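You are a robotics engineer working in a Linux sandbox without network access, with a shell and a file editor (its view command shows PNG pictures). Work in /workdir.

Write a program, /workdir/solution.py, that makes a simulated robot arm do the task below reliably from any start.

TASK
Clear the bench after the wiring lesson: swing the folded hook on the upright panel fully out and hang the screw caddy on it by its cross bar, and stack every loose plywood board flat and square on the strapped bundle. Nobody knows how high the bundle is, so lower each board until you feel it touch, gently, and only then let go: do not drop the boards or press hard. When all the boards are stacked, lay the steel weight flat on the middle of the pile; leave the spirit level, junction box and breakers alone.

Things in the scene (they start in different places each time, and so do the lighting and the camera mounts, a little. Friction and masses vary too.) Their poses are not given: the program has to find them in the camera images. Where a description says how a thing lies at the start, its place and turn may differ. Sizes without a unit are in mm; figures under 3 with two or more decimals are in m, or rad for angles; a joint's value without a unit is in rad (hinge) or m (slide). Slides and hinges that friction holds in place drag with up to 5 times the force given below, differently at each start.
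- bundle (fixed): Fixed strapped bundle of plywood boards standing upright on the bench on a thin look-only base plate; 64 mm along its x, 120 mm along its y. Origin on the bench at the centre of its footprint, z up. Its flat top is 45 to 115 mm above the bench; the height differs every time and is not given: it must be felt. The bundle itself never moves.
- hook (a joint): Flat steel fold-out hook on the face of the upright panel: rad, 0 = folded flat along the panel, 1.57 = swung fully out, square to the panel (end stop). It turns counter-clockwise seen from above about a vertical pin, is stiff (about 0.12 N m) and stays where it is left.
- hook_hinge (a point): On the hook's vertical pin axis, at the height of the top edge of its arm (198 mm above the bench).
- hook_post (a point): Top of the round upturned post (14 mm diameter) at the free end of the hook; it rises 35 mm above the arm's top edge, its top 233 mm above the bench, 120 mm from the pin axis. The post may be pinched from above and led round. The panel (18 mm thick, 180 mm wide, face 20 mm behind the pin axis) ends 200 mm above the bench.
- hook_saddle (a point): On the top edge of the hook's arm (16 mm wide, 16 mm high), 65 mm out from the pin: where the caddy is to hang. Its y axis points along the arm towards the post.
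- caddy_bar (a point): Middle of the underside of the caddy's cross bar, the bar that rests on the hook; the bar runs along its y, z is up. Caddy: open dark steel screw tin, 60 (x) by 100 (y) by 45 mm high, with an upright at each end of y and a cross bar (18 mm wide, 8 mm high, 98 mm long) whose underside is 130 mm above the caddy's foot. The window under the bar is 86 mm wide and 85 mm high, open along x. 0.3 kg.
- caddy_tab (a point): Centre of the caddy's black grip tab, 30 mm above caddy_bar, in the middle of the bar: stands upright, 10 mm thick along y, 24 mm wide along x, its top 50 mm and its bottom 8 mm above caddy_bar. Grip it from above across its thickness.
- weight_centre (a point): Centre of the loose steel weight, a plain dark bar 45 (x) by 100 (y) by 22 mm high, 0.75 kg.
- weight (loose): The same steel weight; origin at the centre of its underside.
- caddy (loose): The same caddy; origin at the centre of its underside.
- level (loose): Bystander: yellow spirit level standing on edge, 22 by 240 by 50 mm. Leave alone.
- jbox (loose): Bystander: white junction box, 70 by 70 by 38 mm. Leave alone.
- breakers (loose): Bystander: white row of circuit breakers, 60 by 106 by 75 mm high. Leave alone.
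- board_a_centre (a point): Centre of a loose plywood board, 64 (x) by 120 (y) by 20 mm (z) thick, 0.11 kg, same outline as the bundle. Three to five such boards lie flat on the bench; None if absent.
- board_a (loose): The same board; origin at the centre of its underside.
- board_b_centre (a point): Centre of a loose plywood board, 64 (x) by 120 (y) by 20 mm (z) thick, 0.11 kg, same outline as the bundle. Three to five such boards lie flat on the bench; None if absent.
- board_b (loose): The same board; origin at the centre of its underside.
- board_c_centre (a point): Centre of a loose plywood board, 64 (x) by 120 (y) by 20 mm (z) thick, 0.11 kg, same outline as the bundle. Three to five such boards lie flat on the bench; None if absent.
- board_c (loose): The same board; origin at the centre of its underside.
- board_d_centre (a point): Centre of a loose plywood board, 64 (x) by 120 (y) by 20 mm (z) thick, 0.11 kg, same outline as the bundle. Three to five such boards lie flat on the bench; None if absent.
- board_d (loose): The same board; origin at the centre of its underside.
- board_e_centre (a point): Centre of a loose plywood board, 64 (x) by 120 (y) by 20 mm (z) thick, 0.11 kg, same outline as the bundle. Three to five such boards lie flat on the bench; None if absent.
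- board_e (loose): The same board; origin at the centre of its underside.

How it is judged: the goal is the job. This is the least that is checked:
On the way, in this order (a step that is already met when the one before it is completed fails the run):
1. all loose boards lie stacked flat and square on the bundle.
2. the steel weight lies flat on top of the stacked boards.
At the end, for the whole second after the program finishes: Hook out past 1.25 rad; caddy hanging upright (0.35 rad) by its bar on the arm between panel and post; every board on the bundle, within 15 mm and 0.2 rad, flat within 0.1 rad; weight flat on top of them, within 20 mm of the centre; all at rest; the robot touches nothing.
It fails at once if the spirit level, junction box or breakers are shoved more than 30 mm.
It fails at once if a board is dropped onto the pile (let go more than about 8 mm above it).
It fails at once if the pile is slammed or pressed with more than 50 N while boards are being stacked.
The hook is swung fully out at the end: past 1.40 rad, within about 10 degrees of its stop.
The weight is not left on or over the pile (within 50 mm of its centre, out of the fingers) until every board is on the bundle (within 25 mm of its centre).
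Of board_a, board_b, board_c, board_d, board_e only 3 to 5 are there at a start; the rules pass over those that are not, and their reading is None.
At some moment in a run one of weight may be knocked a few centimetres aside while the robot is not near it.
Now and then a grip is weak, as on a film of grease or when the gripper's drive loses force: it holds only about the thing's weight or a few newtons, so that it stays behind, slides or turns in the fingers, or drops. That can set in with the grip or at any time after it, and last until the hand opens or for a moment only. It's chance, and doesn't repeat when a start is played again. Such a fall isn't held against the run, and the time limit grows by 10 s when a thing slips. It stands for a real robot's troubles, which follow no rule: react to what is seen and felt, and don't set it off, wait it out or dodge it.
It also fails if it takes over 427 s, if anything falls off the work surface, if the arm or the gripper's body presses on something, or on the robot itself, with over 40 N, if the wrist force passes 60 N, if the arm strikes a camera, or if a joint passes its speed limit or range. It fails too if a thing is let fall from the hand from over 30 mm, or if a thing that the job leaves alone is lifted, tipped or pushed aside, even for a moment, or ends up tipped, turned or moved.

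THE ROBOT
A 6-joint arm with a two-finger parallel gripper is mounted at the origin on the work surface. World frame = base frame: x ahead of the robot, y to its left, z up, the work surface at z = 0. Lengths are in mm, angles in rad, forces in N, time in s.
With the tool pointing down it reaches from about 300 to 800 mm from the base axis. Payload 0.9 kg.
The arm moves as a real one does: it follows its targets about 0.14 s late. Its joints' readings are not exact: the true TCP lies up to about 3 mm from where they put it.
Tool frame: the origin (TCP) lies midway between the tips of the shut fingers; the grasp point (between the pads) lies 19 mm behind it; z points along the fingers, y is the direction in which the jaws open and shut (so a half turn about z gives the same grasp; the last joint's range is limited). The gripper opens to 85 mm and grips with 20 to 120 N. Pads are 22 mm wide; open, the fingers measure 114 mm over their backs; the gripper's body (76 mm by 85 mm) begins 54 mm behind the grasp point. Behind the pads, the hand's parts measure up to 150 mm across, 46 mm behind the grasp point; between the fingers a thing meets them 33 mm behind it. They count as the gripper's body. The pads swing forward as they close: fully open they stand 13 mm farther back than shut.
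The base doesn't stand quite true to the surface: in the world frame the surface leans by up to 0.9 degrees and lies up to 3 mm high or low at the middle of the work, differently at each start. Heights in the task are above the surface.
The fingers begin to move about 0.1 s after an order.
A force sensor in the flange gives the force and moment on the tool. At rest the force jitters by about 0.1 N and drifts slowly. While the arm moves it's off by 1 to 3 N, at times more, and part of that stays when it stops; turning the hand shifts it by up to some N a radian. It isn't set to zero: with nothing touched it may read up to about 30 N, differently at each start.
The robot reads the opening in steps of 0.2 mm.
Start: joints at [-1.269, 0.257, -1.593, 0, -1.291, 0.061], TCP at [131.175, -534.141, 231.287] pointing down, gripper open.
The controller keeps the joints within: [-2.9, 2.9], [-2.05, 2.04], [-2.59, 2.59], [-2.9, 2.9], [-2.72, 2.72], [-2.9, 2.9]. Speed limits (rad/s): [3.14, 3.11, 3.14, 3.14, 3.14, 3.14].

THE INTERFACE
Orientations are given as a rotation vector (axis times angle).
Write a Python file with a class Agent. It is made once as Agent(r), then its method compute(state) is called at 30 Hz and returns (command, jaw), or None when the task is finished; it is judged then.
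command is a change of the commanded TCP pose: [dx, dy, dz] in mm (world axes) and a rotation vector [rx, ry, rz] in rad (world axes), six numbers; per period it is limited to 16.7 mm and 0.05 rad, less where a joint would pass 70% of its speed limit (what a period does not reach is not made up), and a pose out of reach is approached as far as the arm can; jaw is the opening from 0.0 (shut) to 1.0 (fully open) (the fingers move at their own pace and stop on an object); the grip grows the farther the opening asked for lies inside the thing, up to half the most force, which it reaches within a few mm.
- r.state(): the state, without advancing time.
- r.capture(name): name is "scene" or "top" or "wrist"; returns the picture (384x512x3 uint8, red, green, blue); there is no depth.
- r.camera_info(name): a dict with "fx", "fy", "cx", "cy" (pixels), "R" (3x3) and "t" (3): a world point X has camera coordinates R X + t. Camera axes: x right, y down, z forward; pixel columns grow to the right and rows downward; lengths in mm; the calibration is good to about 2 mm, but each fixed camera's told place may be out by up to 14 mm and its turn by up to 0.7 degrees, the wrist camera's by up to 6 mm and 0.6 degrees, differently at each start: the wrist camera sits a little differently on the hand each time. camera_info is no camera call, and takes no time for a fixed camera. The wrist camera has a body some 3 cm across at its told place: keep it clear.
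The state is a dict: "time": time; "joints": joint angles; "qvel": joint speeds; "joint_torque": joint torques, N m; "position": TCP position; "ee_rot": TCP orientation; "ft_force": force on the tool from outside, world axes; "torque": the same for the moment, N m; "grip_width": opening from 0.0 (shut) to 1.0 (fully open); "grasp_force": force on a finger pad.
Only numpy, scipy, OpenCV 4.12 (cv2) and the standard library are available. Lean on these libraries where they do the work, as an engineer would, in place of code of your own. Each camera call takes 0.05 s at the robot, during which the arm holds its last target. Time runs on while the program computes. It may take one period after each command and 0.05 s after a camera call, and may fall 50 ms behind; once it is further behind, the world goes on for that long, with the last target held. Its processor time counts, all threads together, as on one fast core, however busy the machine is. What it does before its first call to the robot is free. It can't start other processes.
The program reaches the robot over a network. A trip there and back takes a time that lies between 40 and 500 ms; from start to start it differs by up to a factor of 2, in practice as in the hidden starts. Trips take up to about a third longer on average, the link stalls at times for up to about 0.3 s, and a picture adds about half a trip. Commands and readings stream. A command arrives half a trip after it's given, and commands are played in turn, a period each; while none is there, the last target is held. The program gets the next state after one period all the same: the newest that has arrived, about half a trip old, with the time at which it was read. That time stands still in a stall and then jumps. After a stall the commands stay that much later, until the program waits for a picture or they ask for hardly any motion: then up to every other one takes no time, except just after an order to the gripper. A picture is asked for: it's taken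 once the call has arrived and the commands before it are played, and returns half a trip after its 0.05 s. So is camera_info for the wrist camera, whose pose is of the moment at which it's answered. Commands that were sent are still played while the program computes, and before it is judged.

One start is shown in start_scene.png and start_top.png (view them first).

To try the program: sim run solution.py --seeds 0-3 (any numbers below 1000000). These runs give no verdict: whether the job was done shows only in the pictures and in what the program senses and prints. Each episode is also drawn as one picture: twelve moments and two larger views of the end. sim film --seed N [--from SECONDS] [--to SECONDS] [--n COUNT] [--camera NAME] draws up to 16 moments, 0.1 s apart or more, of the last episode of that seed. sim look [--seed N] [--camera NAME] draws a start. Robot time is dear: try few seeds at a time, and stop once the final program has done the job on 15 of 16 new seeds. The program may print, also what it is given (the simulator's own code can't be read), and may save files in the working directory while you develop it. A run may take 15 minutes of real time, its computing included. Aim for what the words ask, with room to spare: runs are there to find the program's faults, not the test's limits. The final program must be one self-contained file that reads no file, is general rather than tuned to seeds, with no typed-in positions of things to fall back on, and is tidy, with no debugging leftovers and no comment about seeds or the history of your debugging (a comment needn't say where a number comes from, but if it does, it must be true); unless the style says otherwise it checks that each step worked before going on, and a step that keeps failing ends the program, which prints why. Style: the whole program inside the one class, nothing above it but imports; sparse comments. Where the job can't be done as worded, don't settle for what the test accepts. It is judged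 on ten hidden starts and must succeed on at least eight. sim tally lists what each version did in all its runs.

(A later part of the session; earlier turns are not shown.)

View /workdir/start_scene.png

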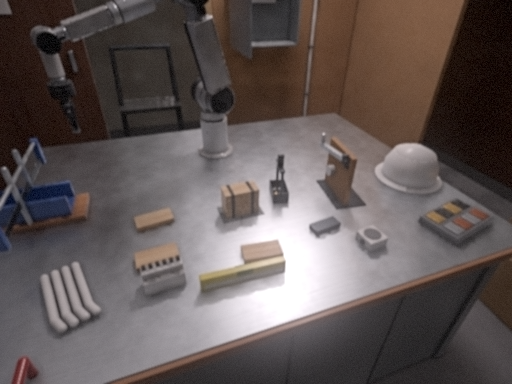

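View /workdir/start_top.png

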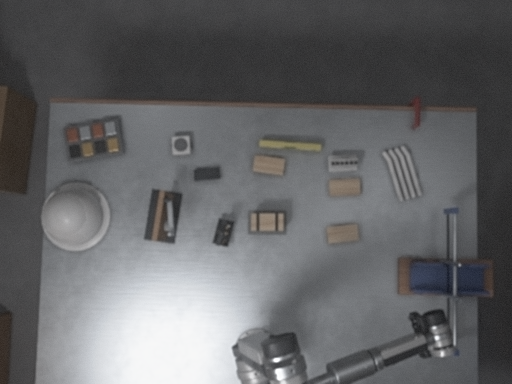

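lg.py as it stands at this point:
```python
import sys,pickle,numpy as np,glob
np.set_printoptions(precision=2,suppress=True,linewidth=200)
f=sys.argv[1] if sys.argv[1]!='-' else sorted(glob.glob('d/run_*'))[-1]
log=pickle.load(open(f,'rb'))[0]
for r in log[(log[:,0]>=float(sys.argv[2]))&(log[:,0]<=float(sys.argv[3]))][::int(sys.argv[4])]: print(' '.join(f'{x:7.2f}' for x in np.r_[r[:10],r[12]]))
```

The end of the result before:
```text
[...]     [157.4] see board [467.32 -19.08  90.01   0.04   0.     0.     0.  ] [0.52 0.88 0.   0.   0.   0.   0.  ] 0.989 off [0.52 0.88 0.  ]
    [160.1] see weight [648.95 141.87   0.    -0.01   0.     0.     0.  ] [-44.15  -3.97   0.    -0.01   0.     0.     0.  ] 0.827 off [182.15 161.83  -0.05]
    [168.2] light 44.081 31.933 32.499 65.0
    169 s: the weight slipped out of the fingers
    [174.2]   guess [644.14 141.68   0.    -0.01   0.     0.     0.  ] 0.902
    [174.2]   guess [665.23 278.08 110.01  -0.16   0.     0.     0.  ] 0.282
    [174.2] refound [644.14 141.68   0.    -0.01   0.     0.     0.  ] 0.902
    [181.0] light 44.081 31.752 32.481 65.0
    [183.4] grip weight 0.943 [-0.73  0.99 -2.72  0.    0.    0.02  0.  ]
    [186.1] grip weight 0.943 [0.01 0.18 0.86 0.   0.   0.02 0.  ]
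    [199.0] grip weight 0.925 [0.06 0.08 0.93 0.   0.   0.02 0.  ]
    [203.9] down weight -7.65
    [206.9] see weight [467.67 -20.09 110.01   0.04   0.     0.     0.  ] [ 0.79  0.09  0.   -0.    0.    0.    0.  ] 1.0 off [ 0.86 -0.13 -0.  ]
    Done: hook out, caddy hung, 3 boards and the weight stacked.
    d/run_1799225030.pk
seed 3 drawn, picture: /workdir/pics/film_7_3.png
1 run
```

View /workdir/m.png

```bash
cd /workdir; python3 lg.py - 144.5 148 3; echo; python3 lg.py - 151 155 4; echo; python3 lg.py - 166.5 170 3; echo;  python3 lg.py - 43 46 4
```

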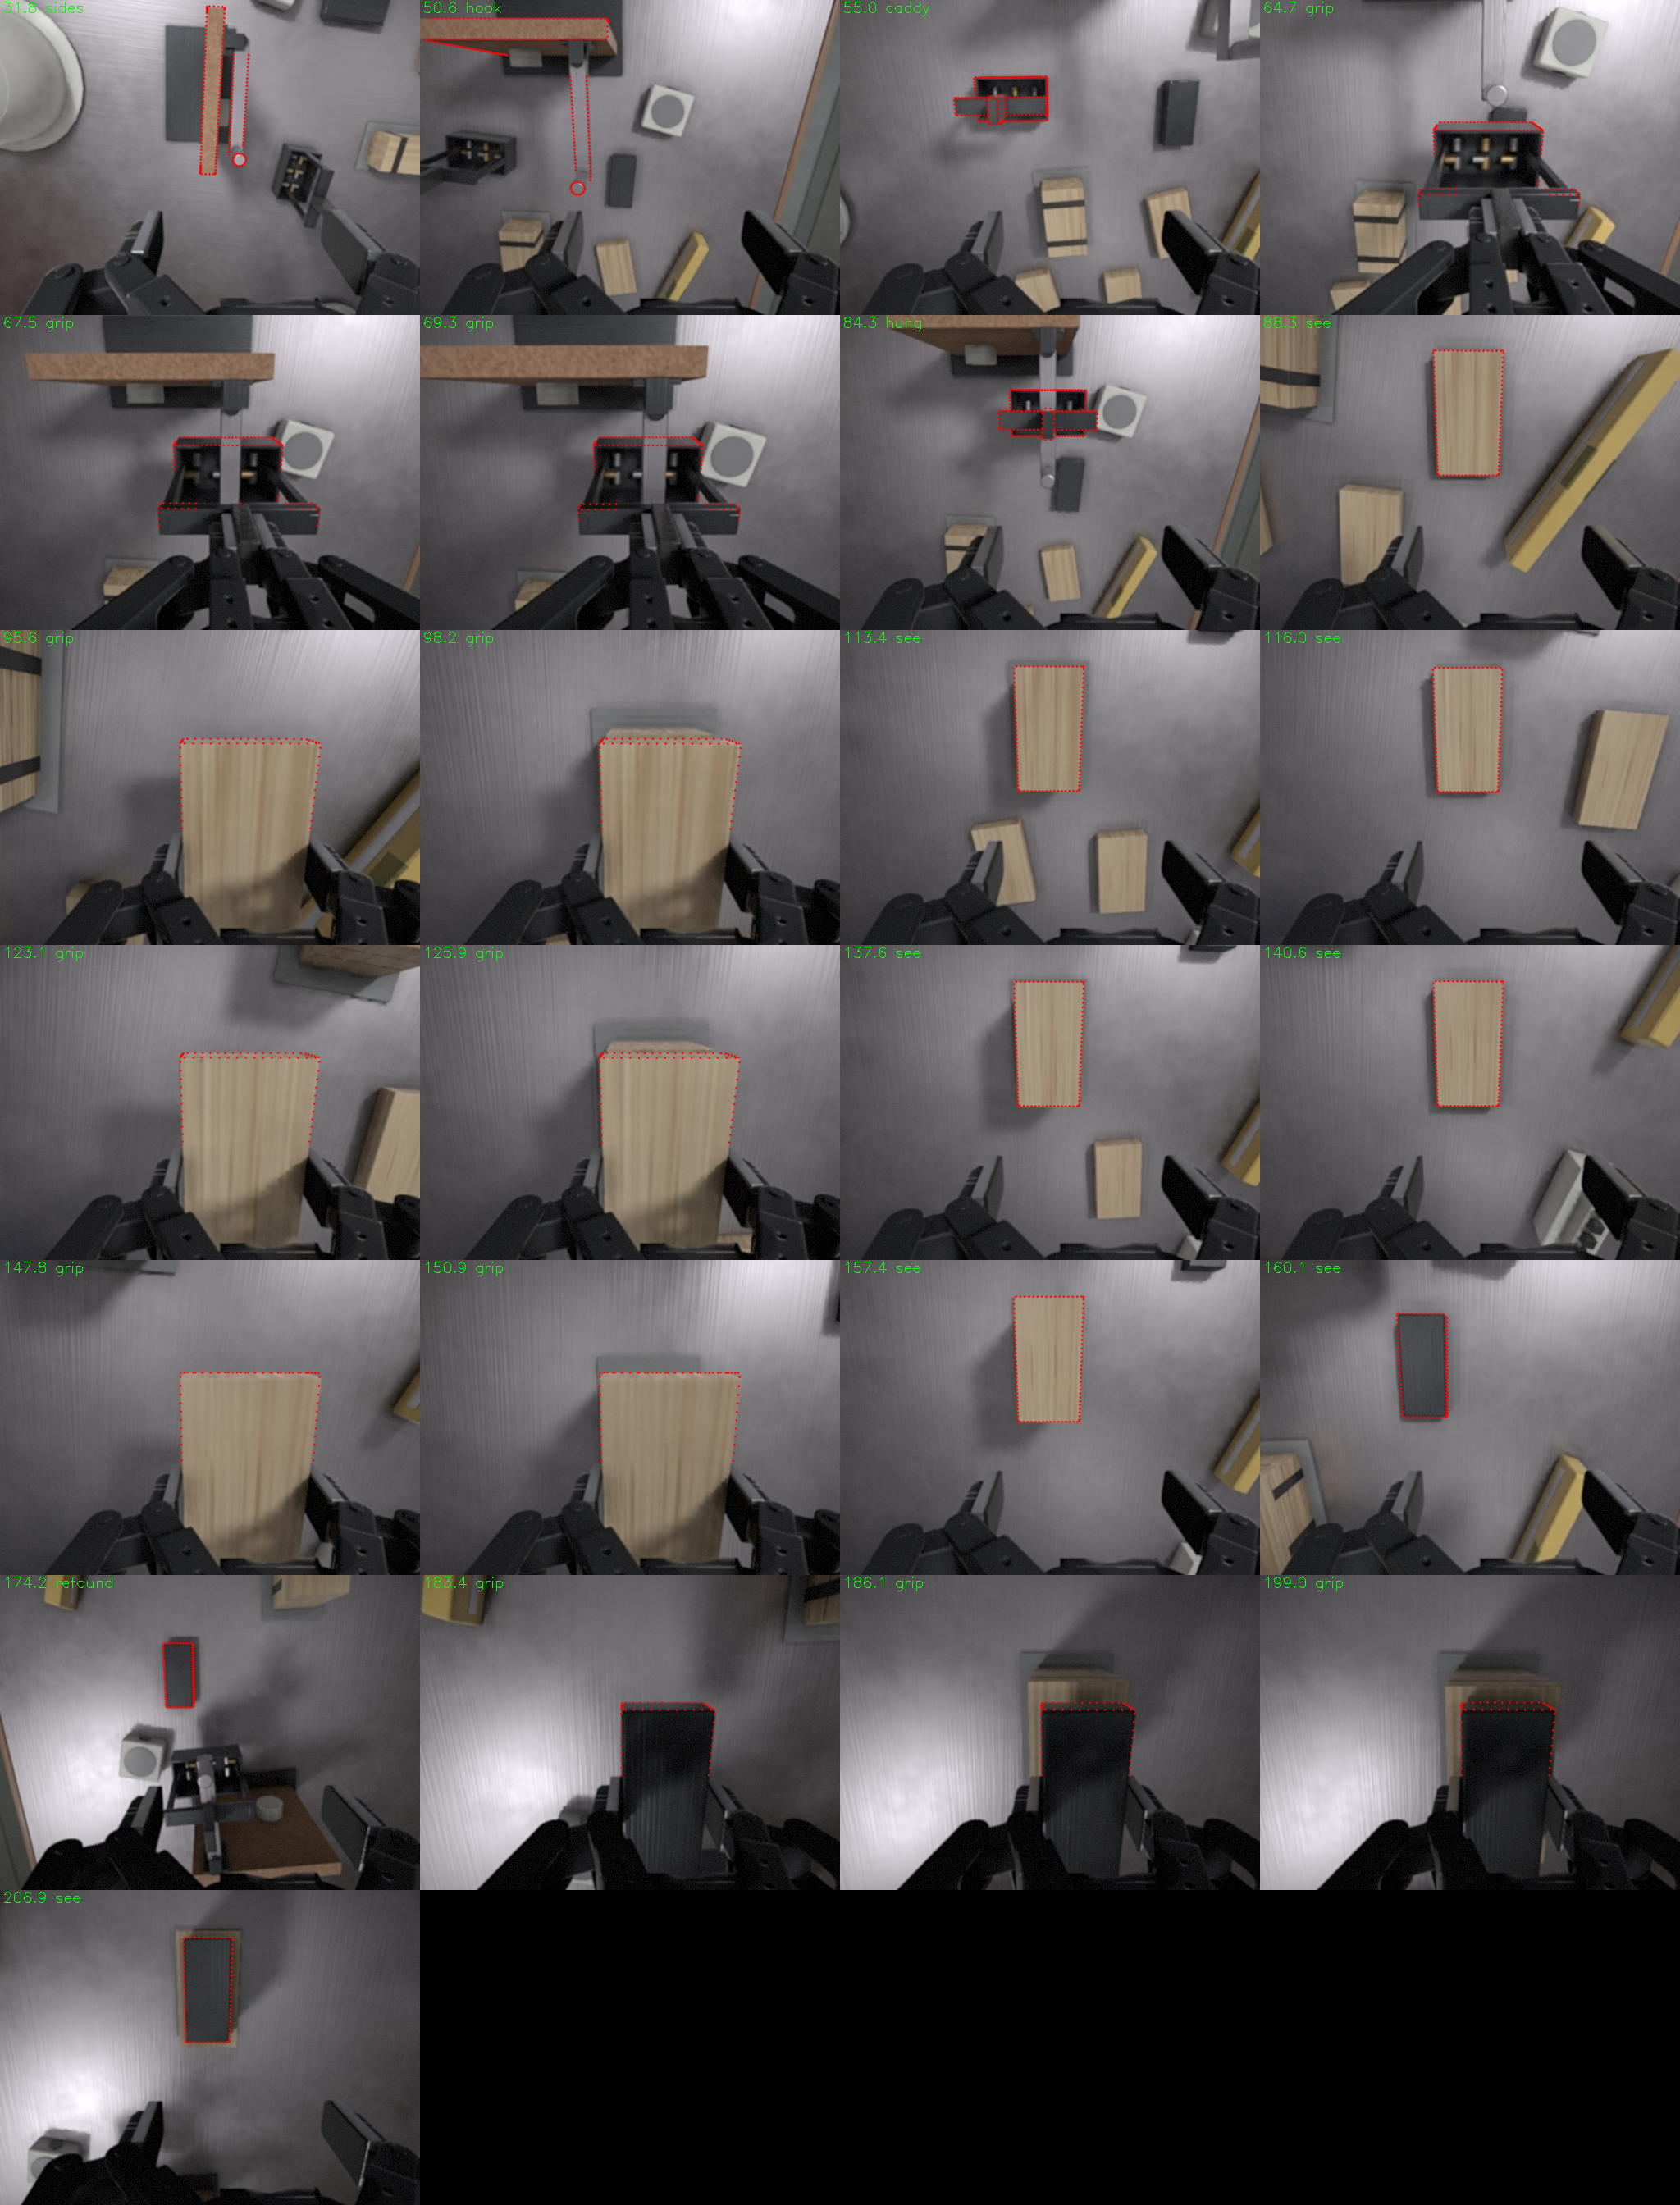

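```text
 144.51  577.21 -213.48   -3.90    1.06   -2.43    0.72   84.03    0.00   67.00   -3.44
 144.60  577.21 -213.48   -3.90    1.05   -2.38    0.58   84.03    0.00   67.00   -3.44
 144.71  577.21 -213.48   -3.91    1.19   -2.44    0.65   79.55    0.00   67.00   -3.44
 144.78  577.21 -213.48   -3.90    1.41   -2.46    0.26   70.60    0.00   67.00   -3.44
 144.91  577.21 -213.48   -3.90    1.26   -2.67    0.53   66.98    0.00   67.00   -3.44
 144.99  577.21 -213.48   -3.90    1.18   -2.56    0.59   66.98    0.00   67.00   -3.44
 145.12  577.21 -213.48   -3.90    1.25   -2.50    0.47   66.98    0.00   62.50   -3.44
 145.21  577.21 -213.48   -3.90    1.33   -2.58    0.83   66.98    0.00   62.50   -3.44
 145.30  577.21 -213.48   -3.90    1.35   -2.66    0.91   66.98    0.00   62.50   -3.44
 145.41  577.21 -213.48   -3.90    1.28   -2.50    0.68   66.98    0.00   62.50   -3.44
 145.51  577.21 -213.48   -3.90    1.08   -2.64    0.64   66.47    0.00   62.50   -3.44
 145.61  577.39 -213.53   -3.70   -0.01   -0.94   15.44   63.02   30.97   62.50   -3.44
 145.71  577.39 -213.53   -3.70    0.12   -1.17   15.48   63.02   30.97   56.00   -3.10
 145.81  577.39 -213.53   -3.70    0.29   -1.11   15.30   63.02   30.97   56.00    1.07
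 145.89  577.39 -213.53   -3.70   -0.18   -1.21   15.40   63.02   30.97   56.00    7.71
 145.99  577.39 -213.53   -3.70    0.08   -1.13   15.54   63.02   30.97   56.00   13.85
 146.11  577.39 -213.53   -3.70    0.14   -1.25   15.49   63.02   30.97   56.00   16.56
 146.22  577.42 -213.54   -3.46   -0.24   -0.61   18.71   62.50   61.26   56.00   19.78
 146.31  577.04 -213.42   -3.14    1.07   -2.18   -2.09   62.33   65.49   56.00   28.37
 146.41  575.32 -212.84    0.82    1.02   -2.22   -2.19   62.33   65.49   56.00   40.73
 146.51  575.05 -212.73    7.94    1.86   -2.09   -0.93   62.33   65.49   56.00   55.23
 146.61  575.35 -212.80   13.13    1.61   -1.92   -0.60   62.33   65.49   56.00   70.26
 146.72  575.68 -212.89   17.36    2.38   -2.23   -1.16   62.33   65.50   56.00   84.23
 146.79  575.74 -212.88   22.58    1.69   -2.14   -1.55   62.33   65.50   56.00   95.50
 146.90  576.31 -213.00   34.82    1.76   -2.07   -1.85   62.33   65.50   56.00  102.49
 147.01  576.91 -213.13   50.47    1.73   -2.04   -0.60   62.33   65.50   56.00  103.96
 147.10  577.19 -213.15   64.43    1.82   -2.47   -0.43   62.33   65.50   56.00  103.96
 147.20  577.32 -213.14   78.89    2.31   -1.17   -1.38   62.33   65.50   56.00  103.96
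 147.32  577.37 -213.09   92.79    2.38   -1.25   -0.52   62.33   65.50   56.00  103.96
 147.41  577.37 -213.08  100.00    1.44   -1.45    0.45   62.33   65.49   56.00  103.96
 147.52  577.04 -213.53  103.08    2.50   -2.79   -1.53   62.33   65.50   56.00  103.96
 147.59  576.61 -213.76  103.16    2.06   -2.14   -1.05   62.33   65.50   56.00  103.96
 147.70  576.38 -214.03  103.17    1.73   -1.99   -1.02   62.33   65.50   56.00  103.96
 147.82  576.30 -214.18  103.17    1.68   -2.23   -1.12   62.33   65.50   56.00  103.96

 151.53  465.57  -18.38   99.83    1.84   -2.23    0.08   62.33   65.48   56.00  100.33
 151.67  465.56  -18.38   99.82    1.92   -2.30   -0.04   62.33   65.48   56.00  100.33
 151.80  465.56  -18.38   99.82    1.84   -2.18   -0.15   62.33   65.48   56.00   99.98
 151.91  465.56  -18.38   99.82    1.92   -2.02   -0.12   62.33   65.48   56.00   99.52
 152.05  465.52  -18.38   99.72    2.04   -2.08   -0.29   62.33   65.48   56.00   99.05
 152.18  465.48  -18.27   99.58    2.11   -2.06   -0.72   62.33   65.48   56.00   98.70
 152.32  465.66  -18.30   99.30    1.86   -1.58   -0.97   62.33   65.48   56.00   98.23
 152.46  465.75  -18.32   99.06    2.04   -1.35   -0.85   62.33   65.48   56.00   97.77
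 152.60  465.94  -18.36   98.79    1.38   -2.53   -0.85   62.33   65.48   56.00   97.30
 152.71  466.09  -18.39   98.51    1.54   -1.98   -0.89   62.33   65.48   56.00   96.83
 152.87  465.84  -18.41   97.79    1.28   -1.56   -1.40   62.33   65.48   56.00   96.37
 152.97  465.81  -18.43   97.39    1.23   -1.60   -1.31   62.33   65.48   56.00   95.90
 153.12  465.81  -18.34   96.86    1.40   -1.73   -0.65   62.33   65.48   56.00   95.43
 153.24  465.81  -18.33   96.45    1.44   -1.89   -0.70   62.33   65.48   56.00   94.97
 153.38  465.81  -18.23   95.96    1.78   -2.01   -1.07   62.33   65.48   56.00   94.50
 153.53  465.81  -18.24   95.43    1.46   -1.94   -0.29   62.33   65.48   56.00   94.03
 153.66  465.82  -18.17   94.99    1.77   -2.03   -0.01   62.33   65.48   56.00   93.57
 153.79  465.82  -18.20   94.52    1.07   -2.12   -0.15   62.33   65.48   56.00   93.10
 153.90  465.86  -18.21   94.25    0.98   -1.40    1.39   62.33   65.58   56.00   92.63
 154.06  465.92  -18.15   93.90    0.23   -1.24    4.06   62.33   65.92   56.00   93.33
 154.19  465.95  -18.10   93.57   -0.40    0.10    6.38   62.33   66.21   56.00   93.33
 154.32  465.98  -18.09   93.32   -1.03    0.40    8.46   62.33   66.44   56.00   93.33
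 154.47  465.99  -18.10   93.15   -1.51    0.44    9.56   62.33   66.58   84.00   93.33
 154.60  465.99  -18.10   93.15   -1.27    0.44    9.41   62.33   66.58   84.00   93.33
 154.73  465.99  -18.10   93.16   -1.27    0.57    9.42   62.33   66.58   84.00   93.33
 154.86  465.99  -18.10   93.14   -0.27    0.01    7.78   62.85   41.70   84.00   93.33
 154.98  465.93  -18.15   92.65    1.71   -1.53    0.95   79.21    0.00   84.00   93.33

 166.53  648.94  142.32    6.04    4.28    0.94    0.39   64.92    0.00   65.00    3.77
 166.62  648.91  142.47    3.79    4.12   -0.28    0.36   64.92    0.00   65.00    3.77
 166.73  649.05  142.53    3.32    4.13    0.11    0.62   64.92    0.00   65.00    3.77
 166.83  649.12  142.54    3.32    4.31    0.12    0.32   64.92    0.00   48.00    3.77
 166.92  649.13  142.55    3.32    4.36   -0.01    0.20   64.92    0.00   48.00    3.77
 167.03  649.14  142.55    3.32    4.25    0.07    0.41   64.92    0.00   48.00    3.77
 167.13  649.14  142.55    3.32    4.38    0.03    0.59   64.92    0.00   48.00    3.77
 167.21  649.13  142.55    3.32    4.05   -0.06    0.37   64.92    0.00   48.00    3.77
 167.32  649.14  142.55    3.32    4.27   -0.07    0.23   49.59    0.00   48.00    3.77
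 167.42  649.14  142.55    3.32    4.32   -0.03    0.37   48.04    0.00   48.00    3.77
 167.53  649.14  142.55    3.32    4.08   -0.24    0.27   48.04    0.00   43.50    3.77
 167.62  649.14  142.55    3.32    4.29   -0.28    0.12   48.04    0.00   43.50    3.77
 167.73  649.14  142.55    3.32    4.11   -0.46    0.08   48.04    0.00   43.50    3.77
 167.82  649.14  142.55    3.32    4.23   -0.27    0.47   48.04    0.00   43.50    3.77
 167.91  649.14  142.55    3.32    4.53   -0.19    0.25   48.04    0.00   43.50    3.77
 168.01  649.27  142.58    3.49    7.47    2.31    7.84   44.25   27.66   43.50    3.77
 168.12  649.29  142.59    3.50    3.54    0.01   12.63   44.08   31.80   43.50    3.77
 168.23  649.30  142.59    3.31    3.74    0.29    1.13   44.08   31.98   37.00    5.04
 168.32  649.30  142.59    3.30    3.81    0.09    1.36   44.08   31.91   37.00   10.37
 168.43  649.30  142.60    3.29    5.11   -0.10   -0.43   44.42   19.89   37.00   17.17
 168.53  649.30  142.60    3.29    5.32   -0.06   -0.53   44.42   19.61   37.00   22.49
 168.62  649.30  142.60    3.29    5.13   -0.10   -0.55   44.42   19.60   37.00   24.14
 168.72  649.30  142.59    3.29    5.10    0.06   -0.40   44.42   19.60   37.00   29.26
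 168.83  647.97  142.24    4.63    5.53   -0.47   -2.34   44.42   18.71   37.00   39.35
 168.93  647.02  141.99   10.32    5.93   -0.10   -2.41   44.42   14.96   37.00   53.07
 169.02  646.87  141.97   16.89    4.08    0.09   -1.68   44.25   11.09   37.00   69.04
 169.12  647.94  142.33   21.87    4.86    0.29   -0.04   37.54    0.00   37.00   80.54
 169.22  647.52  142.22   26.21    4.47    0.34   -0.73   37.02    0.00   37.00   84.28
 169.32  647.58  142.26   33.91    5.80   -0.49   -0.36   37.02    0.00   37.00   91.34
 169.43  648.17  142.44   49.40    5.20    0.38   -1.22   37.02    0.00   37.00  100.40
 169.53  648.52  142.56   65.45    3.67    0.30   -0.33   37.02    0.00   37.00  110.13
 169.63  649.48  142.83   78.70    5.04    0.21    1.37   37.02    0.00   37.00  119.19
 169.72  648.91  142.69   83.45    4.68    0.96   -0.90   37.02    0.00   37.00  126.26
 169.83  647.91  142.42   88.87    4.02    0.14   -0.78   37.02    0.00   37.00  129.99
 169.93  647.92  142.44   96.57    3.62   -0.89   -0.14   37.02    0.00   85.00  132.91

  43.01  599.70  217.58  209.84   -3.93   -3.43   -5.58   17.05    2.43   17.00  209.34
  43.17  599.96  217.60  209.85   -3.50   -3.27   -4.70   17.05    2.43   17.00  209.35
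  43.30  600.17  217.62  209.85   -3.71   -3.24   -4.22   17.05    2.43   17.00  209.35
  43.44  600.36  217.64  209.85   -3.56   -3.89   -4.50   17.05    2.43   17.00  209.35
  43.58  600.56  217.66  209.86   -3.79   -3.47   -4.28   17.05    2.43   17.00  209.35
  43.69  600.73  217.67  209.86   -4.06   -3.80   -4.87   17.05    2.43   17.00  209.35
  43.81  600.90  217.69  209.86   -4.44   -3.58   -4.59   17.05    2.43   17.00  209.35
  43.98  601.18  217.71  209.86   -3.95   -3.73   -4.46   17.05    2.43   17.00  209.35
  44.10  601.38  217.73  209.87   -4.03   -3.34   -4.65   17.05    2.43   17.00  209.36
  44.25  601.58  217.75  209.87   -4.13   -3.09   -4.66   17.05    2.43   17.00  209.36
  44.38  601.77  217.77  209.88   -3.71   -3.70   -4.41   17.05    2.43   17.00  209.36
  44.48  601.88  217.78  209.87   -4.24   -3.60   -4.62   17.05    2.58   17.00  209.36
  44.65  601.90  217.79  209.85   -5.11   -3.17   -4.37   17.05    3.01   17.00  209.36
  44.78  601.91  217.80  209.84   -5.25   -3.01   -4.28   17.05    3.32   17.00  209.36
  44.88  601.92  217.81  209.83   -6.61   -3.41   -4.04   17.05    3.56   17.00  209.36
  45.05  601.93  217.82  209.81   -7.48   -3.16   -3.52   17.05    3.98   17.00  209.37
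  45.16  601.94  217.83  209.80   -7.65   -3.46   -3.61   17.05    4.24   17.00  209.37
  45.32  601.96  217.84  209.79   -8.18   -3.42   -3.41   17.05    4.64   17.00  209.37
  45.44  601.97  217.85  209.77   -8.69   -2.87   -3.52   17.05    4.95   40.00  209.37
  45.58  601.97  217.88  209.76   -9.27   -3.65   -2.88   17.05    5.21   40.00  209.37
  45.71  601.98  217.89  209.75  -10.02   -3.39   -2.60   17.05    5.54   40.00  209.37
  45.83  602.80  218.10  210.14    0.54   -2.08   -0.14   20.49    0.00   40.00  209.37
  45.97  604.61  218.31  211.23    1.35   -2.82   -0.15   39.26    0.00   40.00  209.37
```

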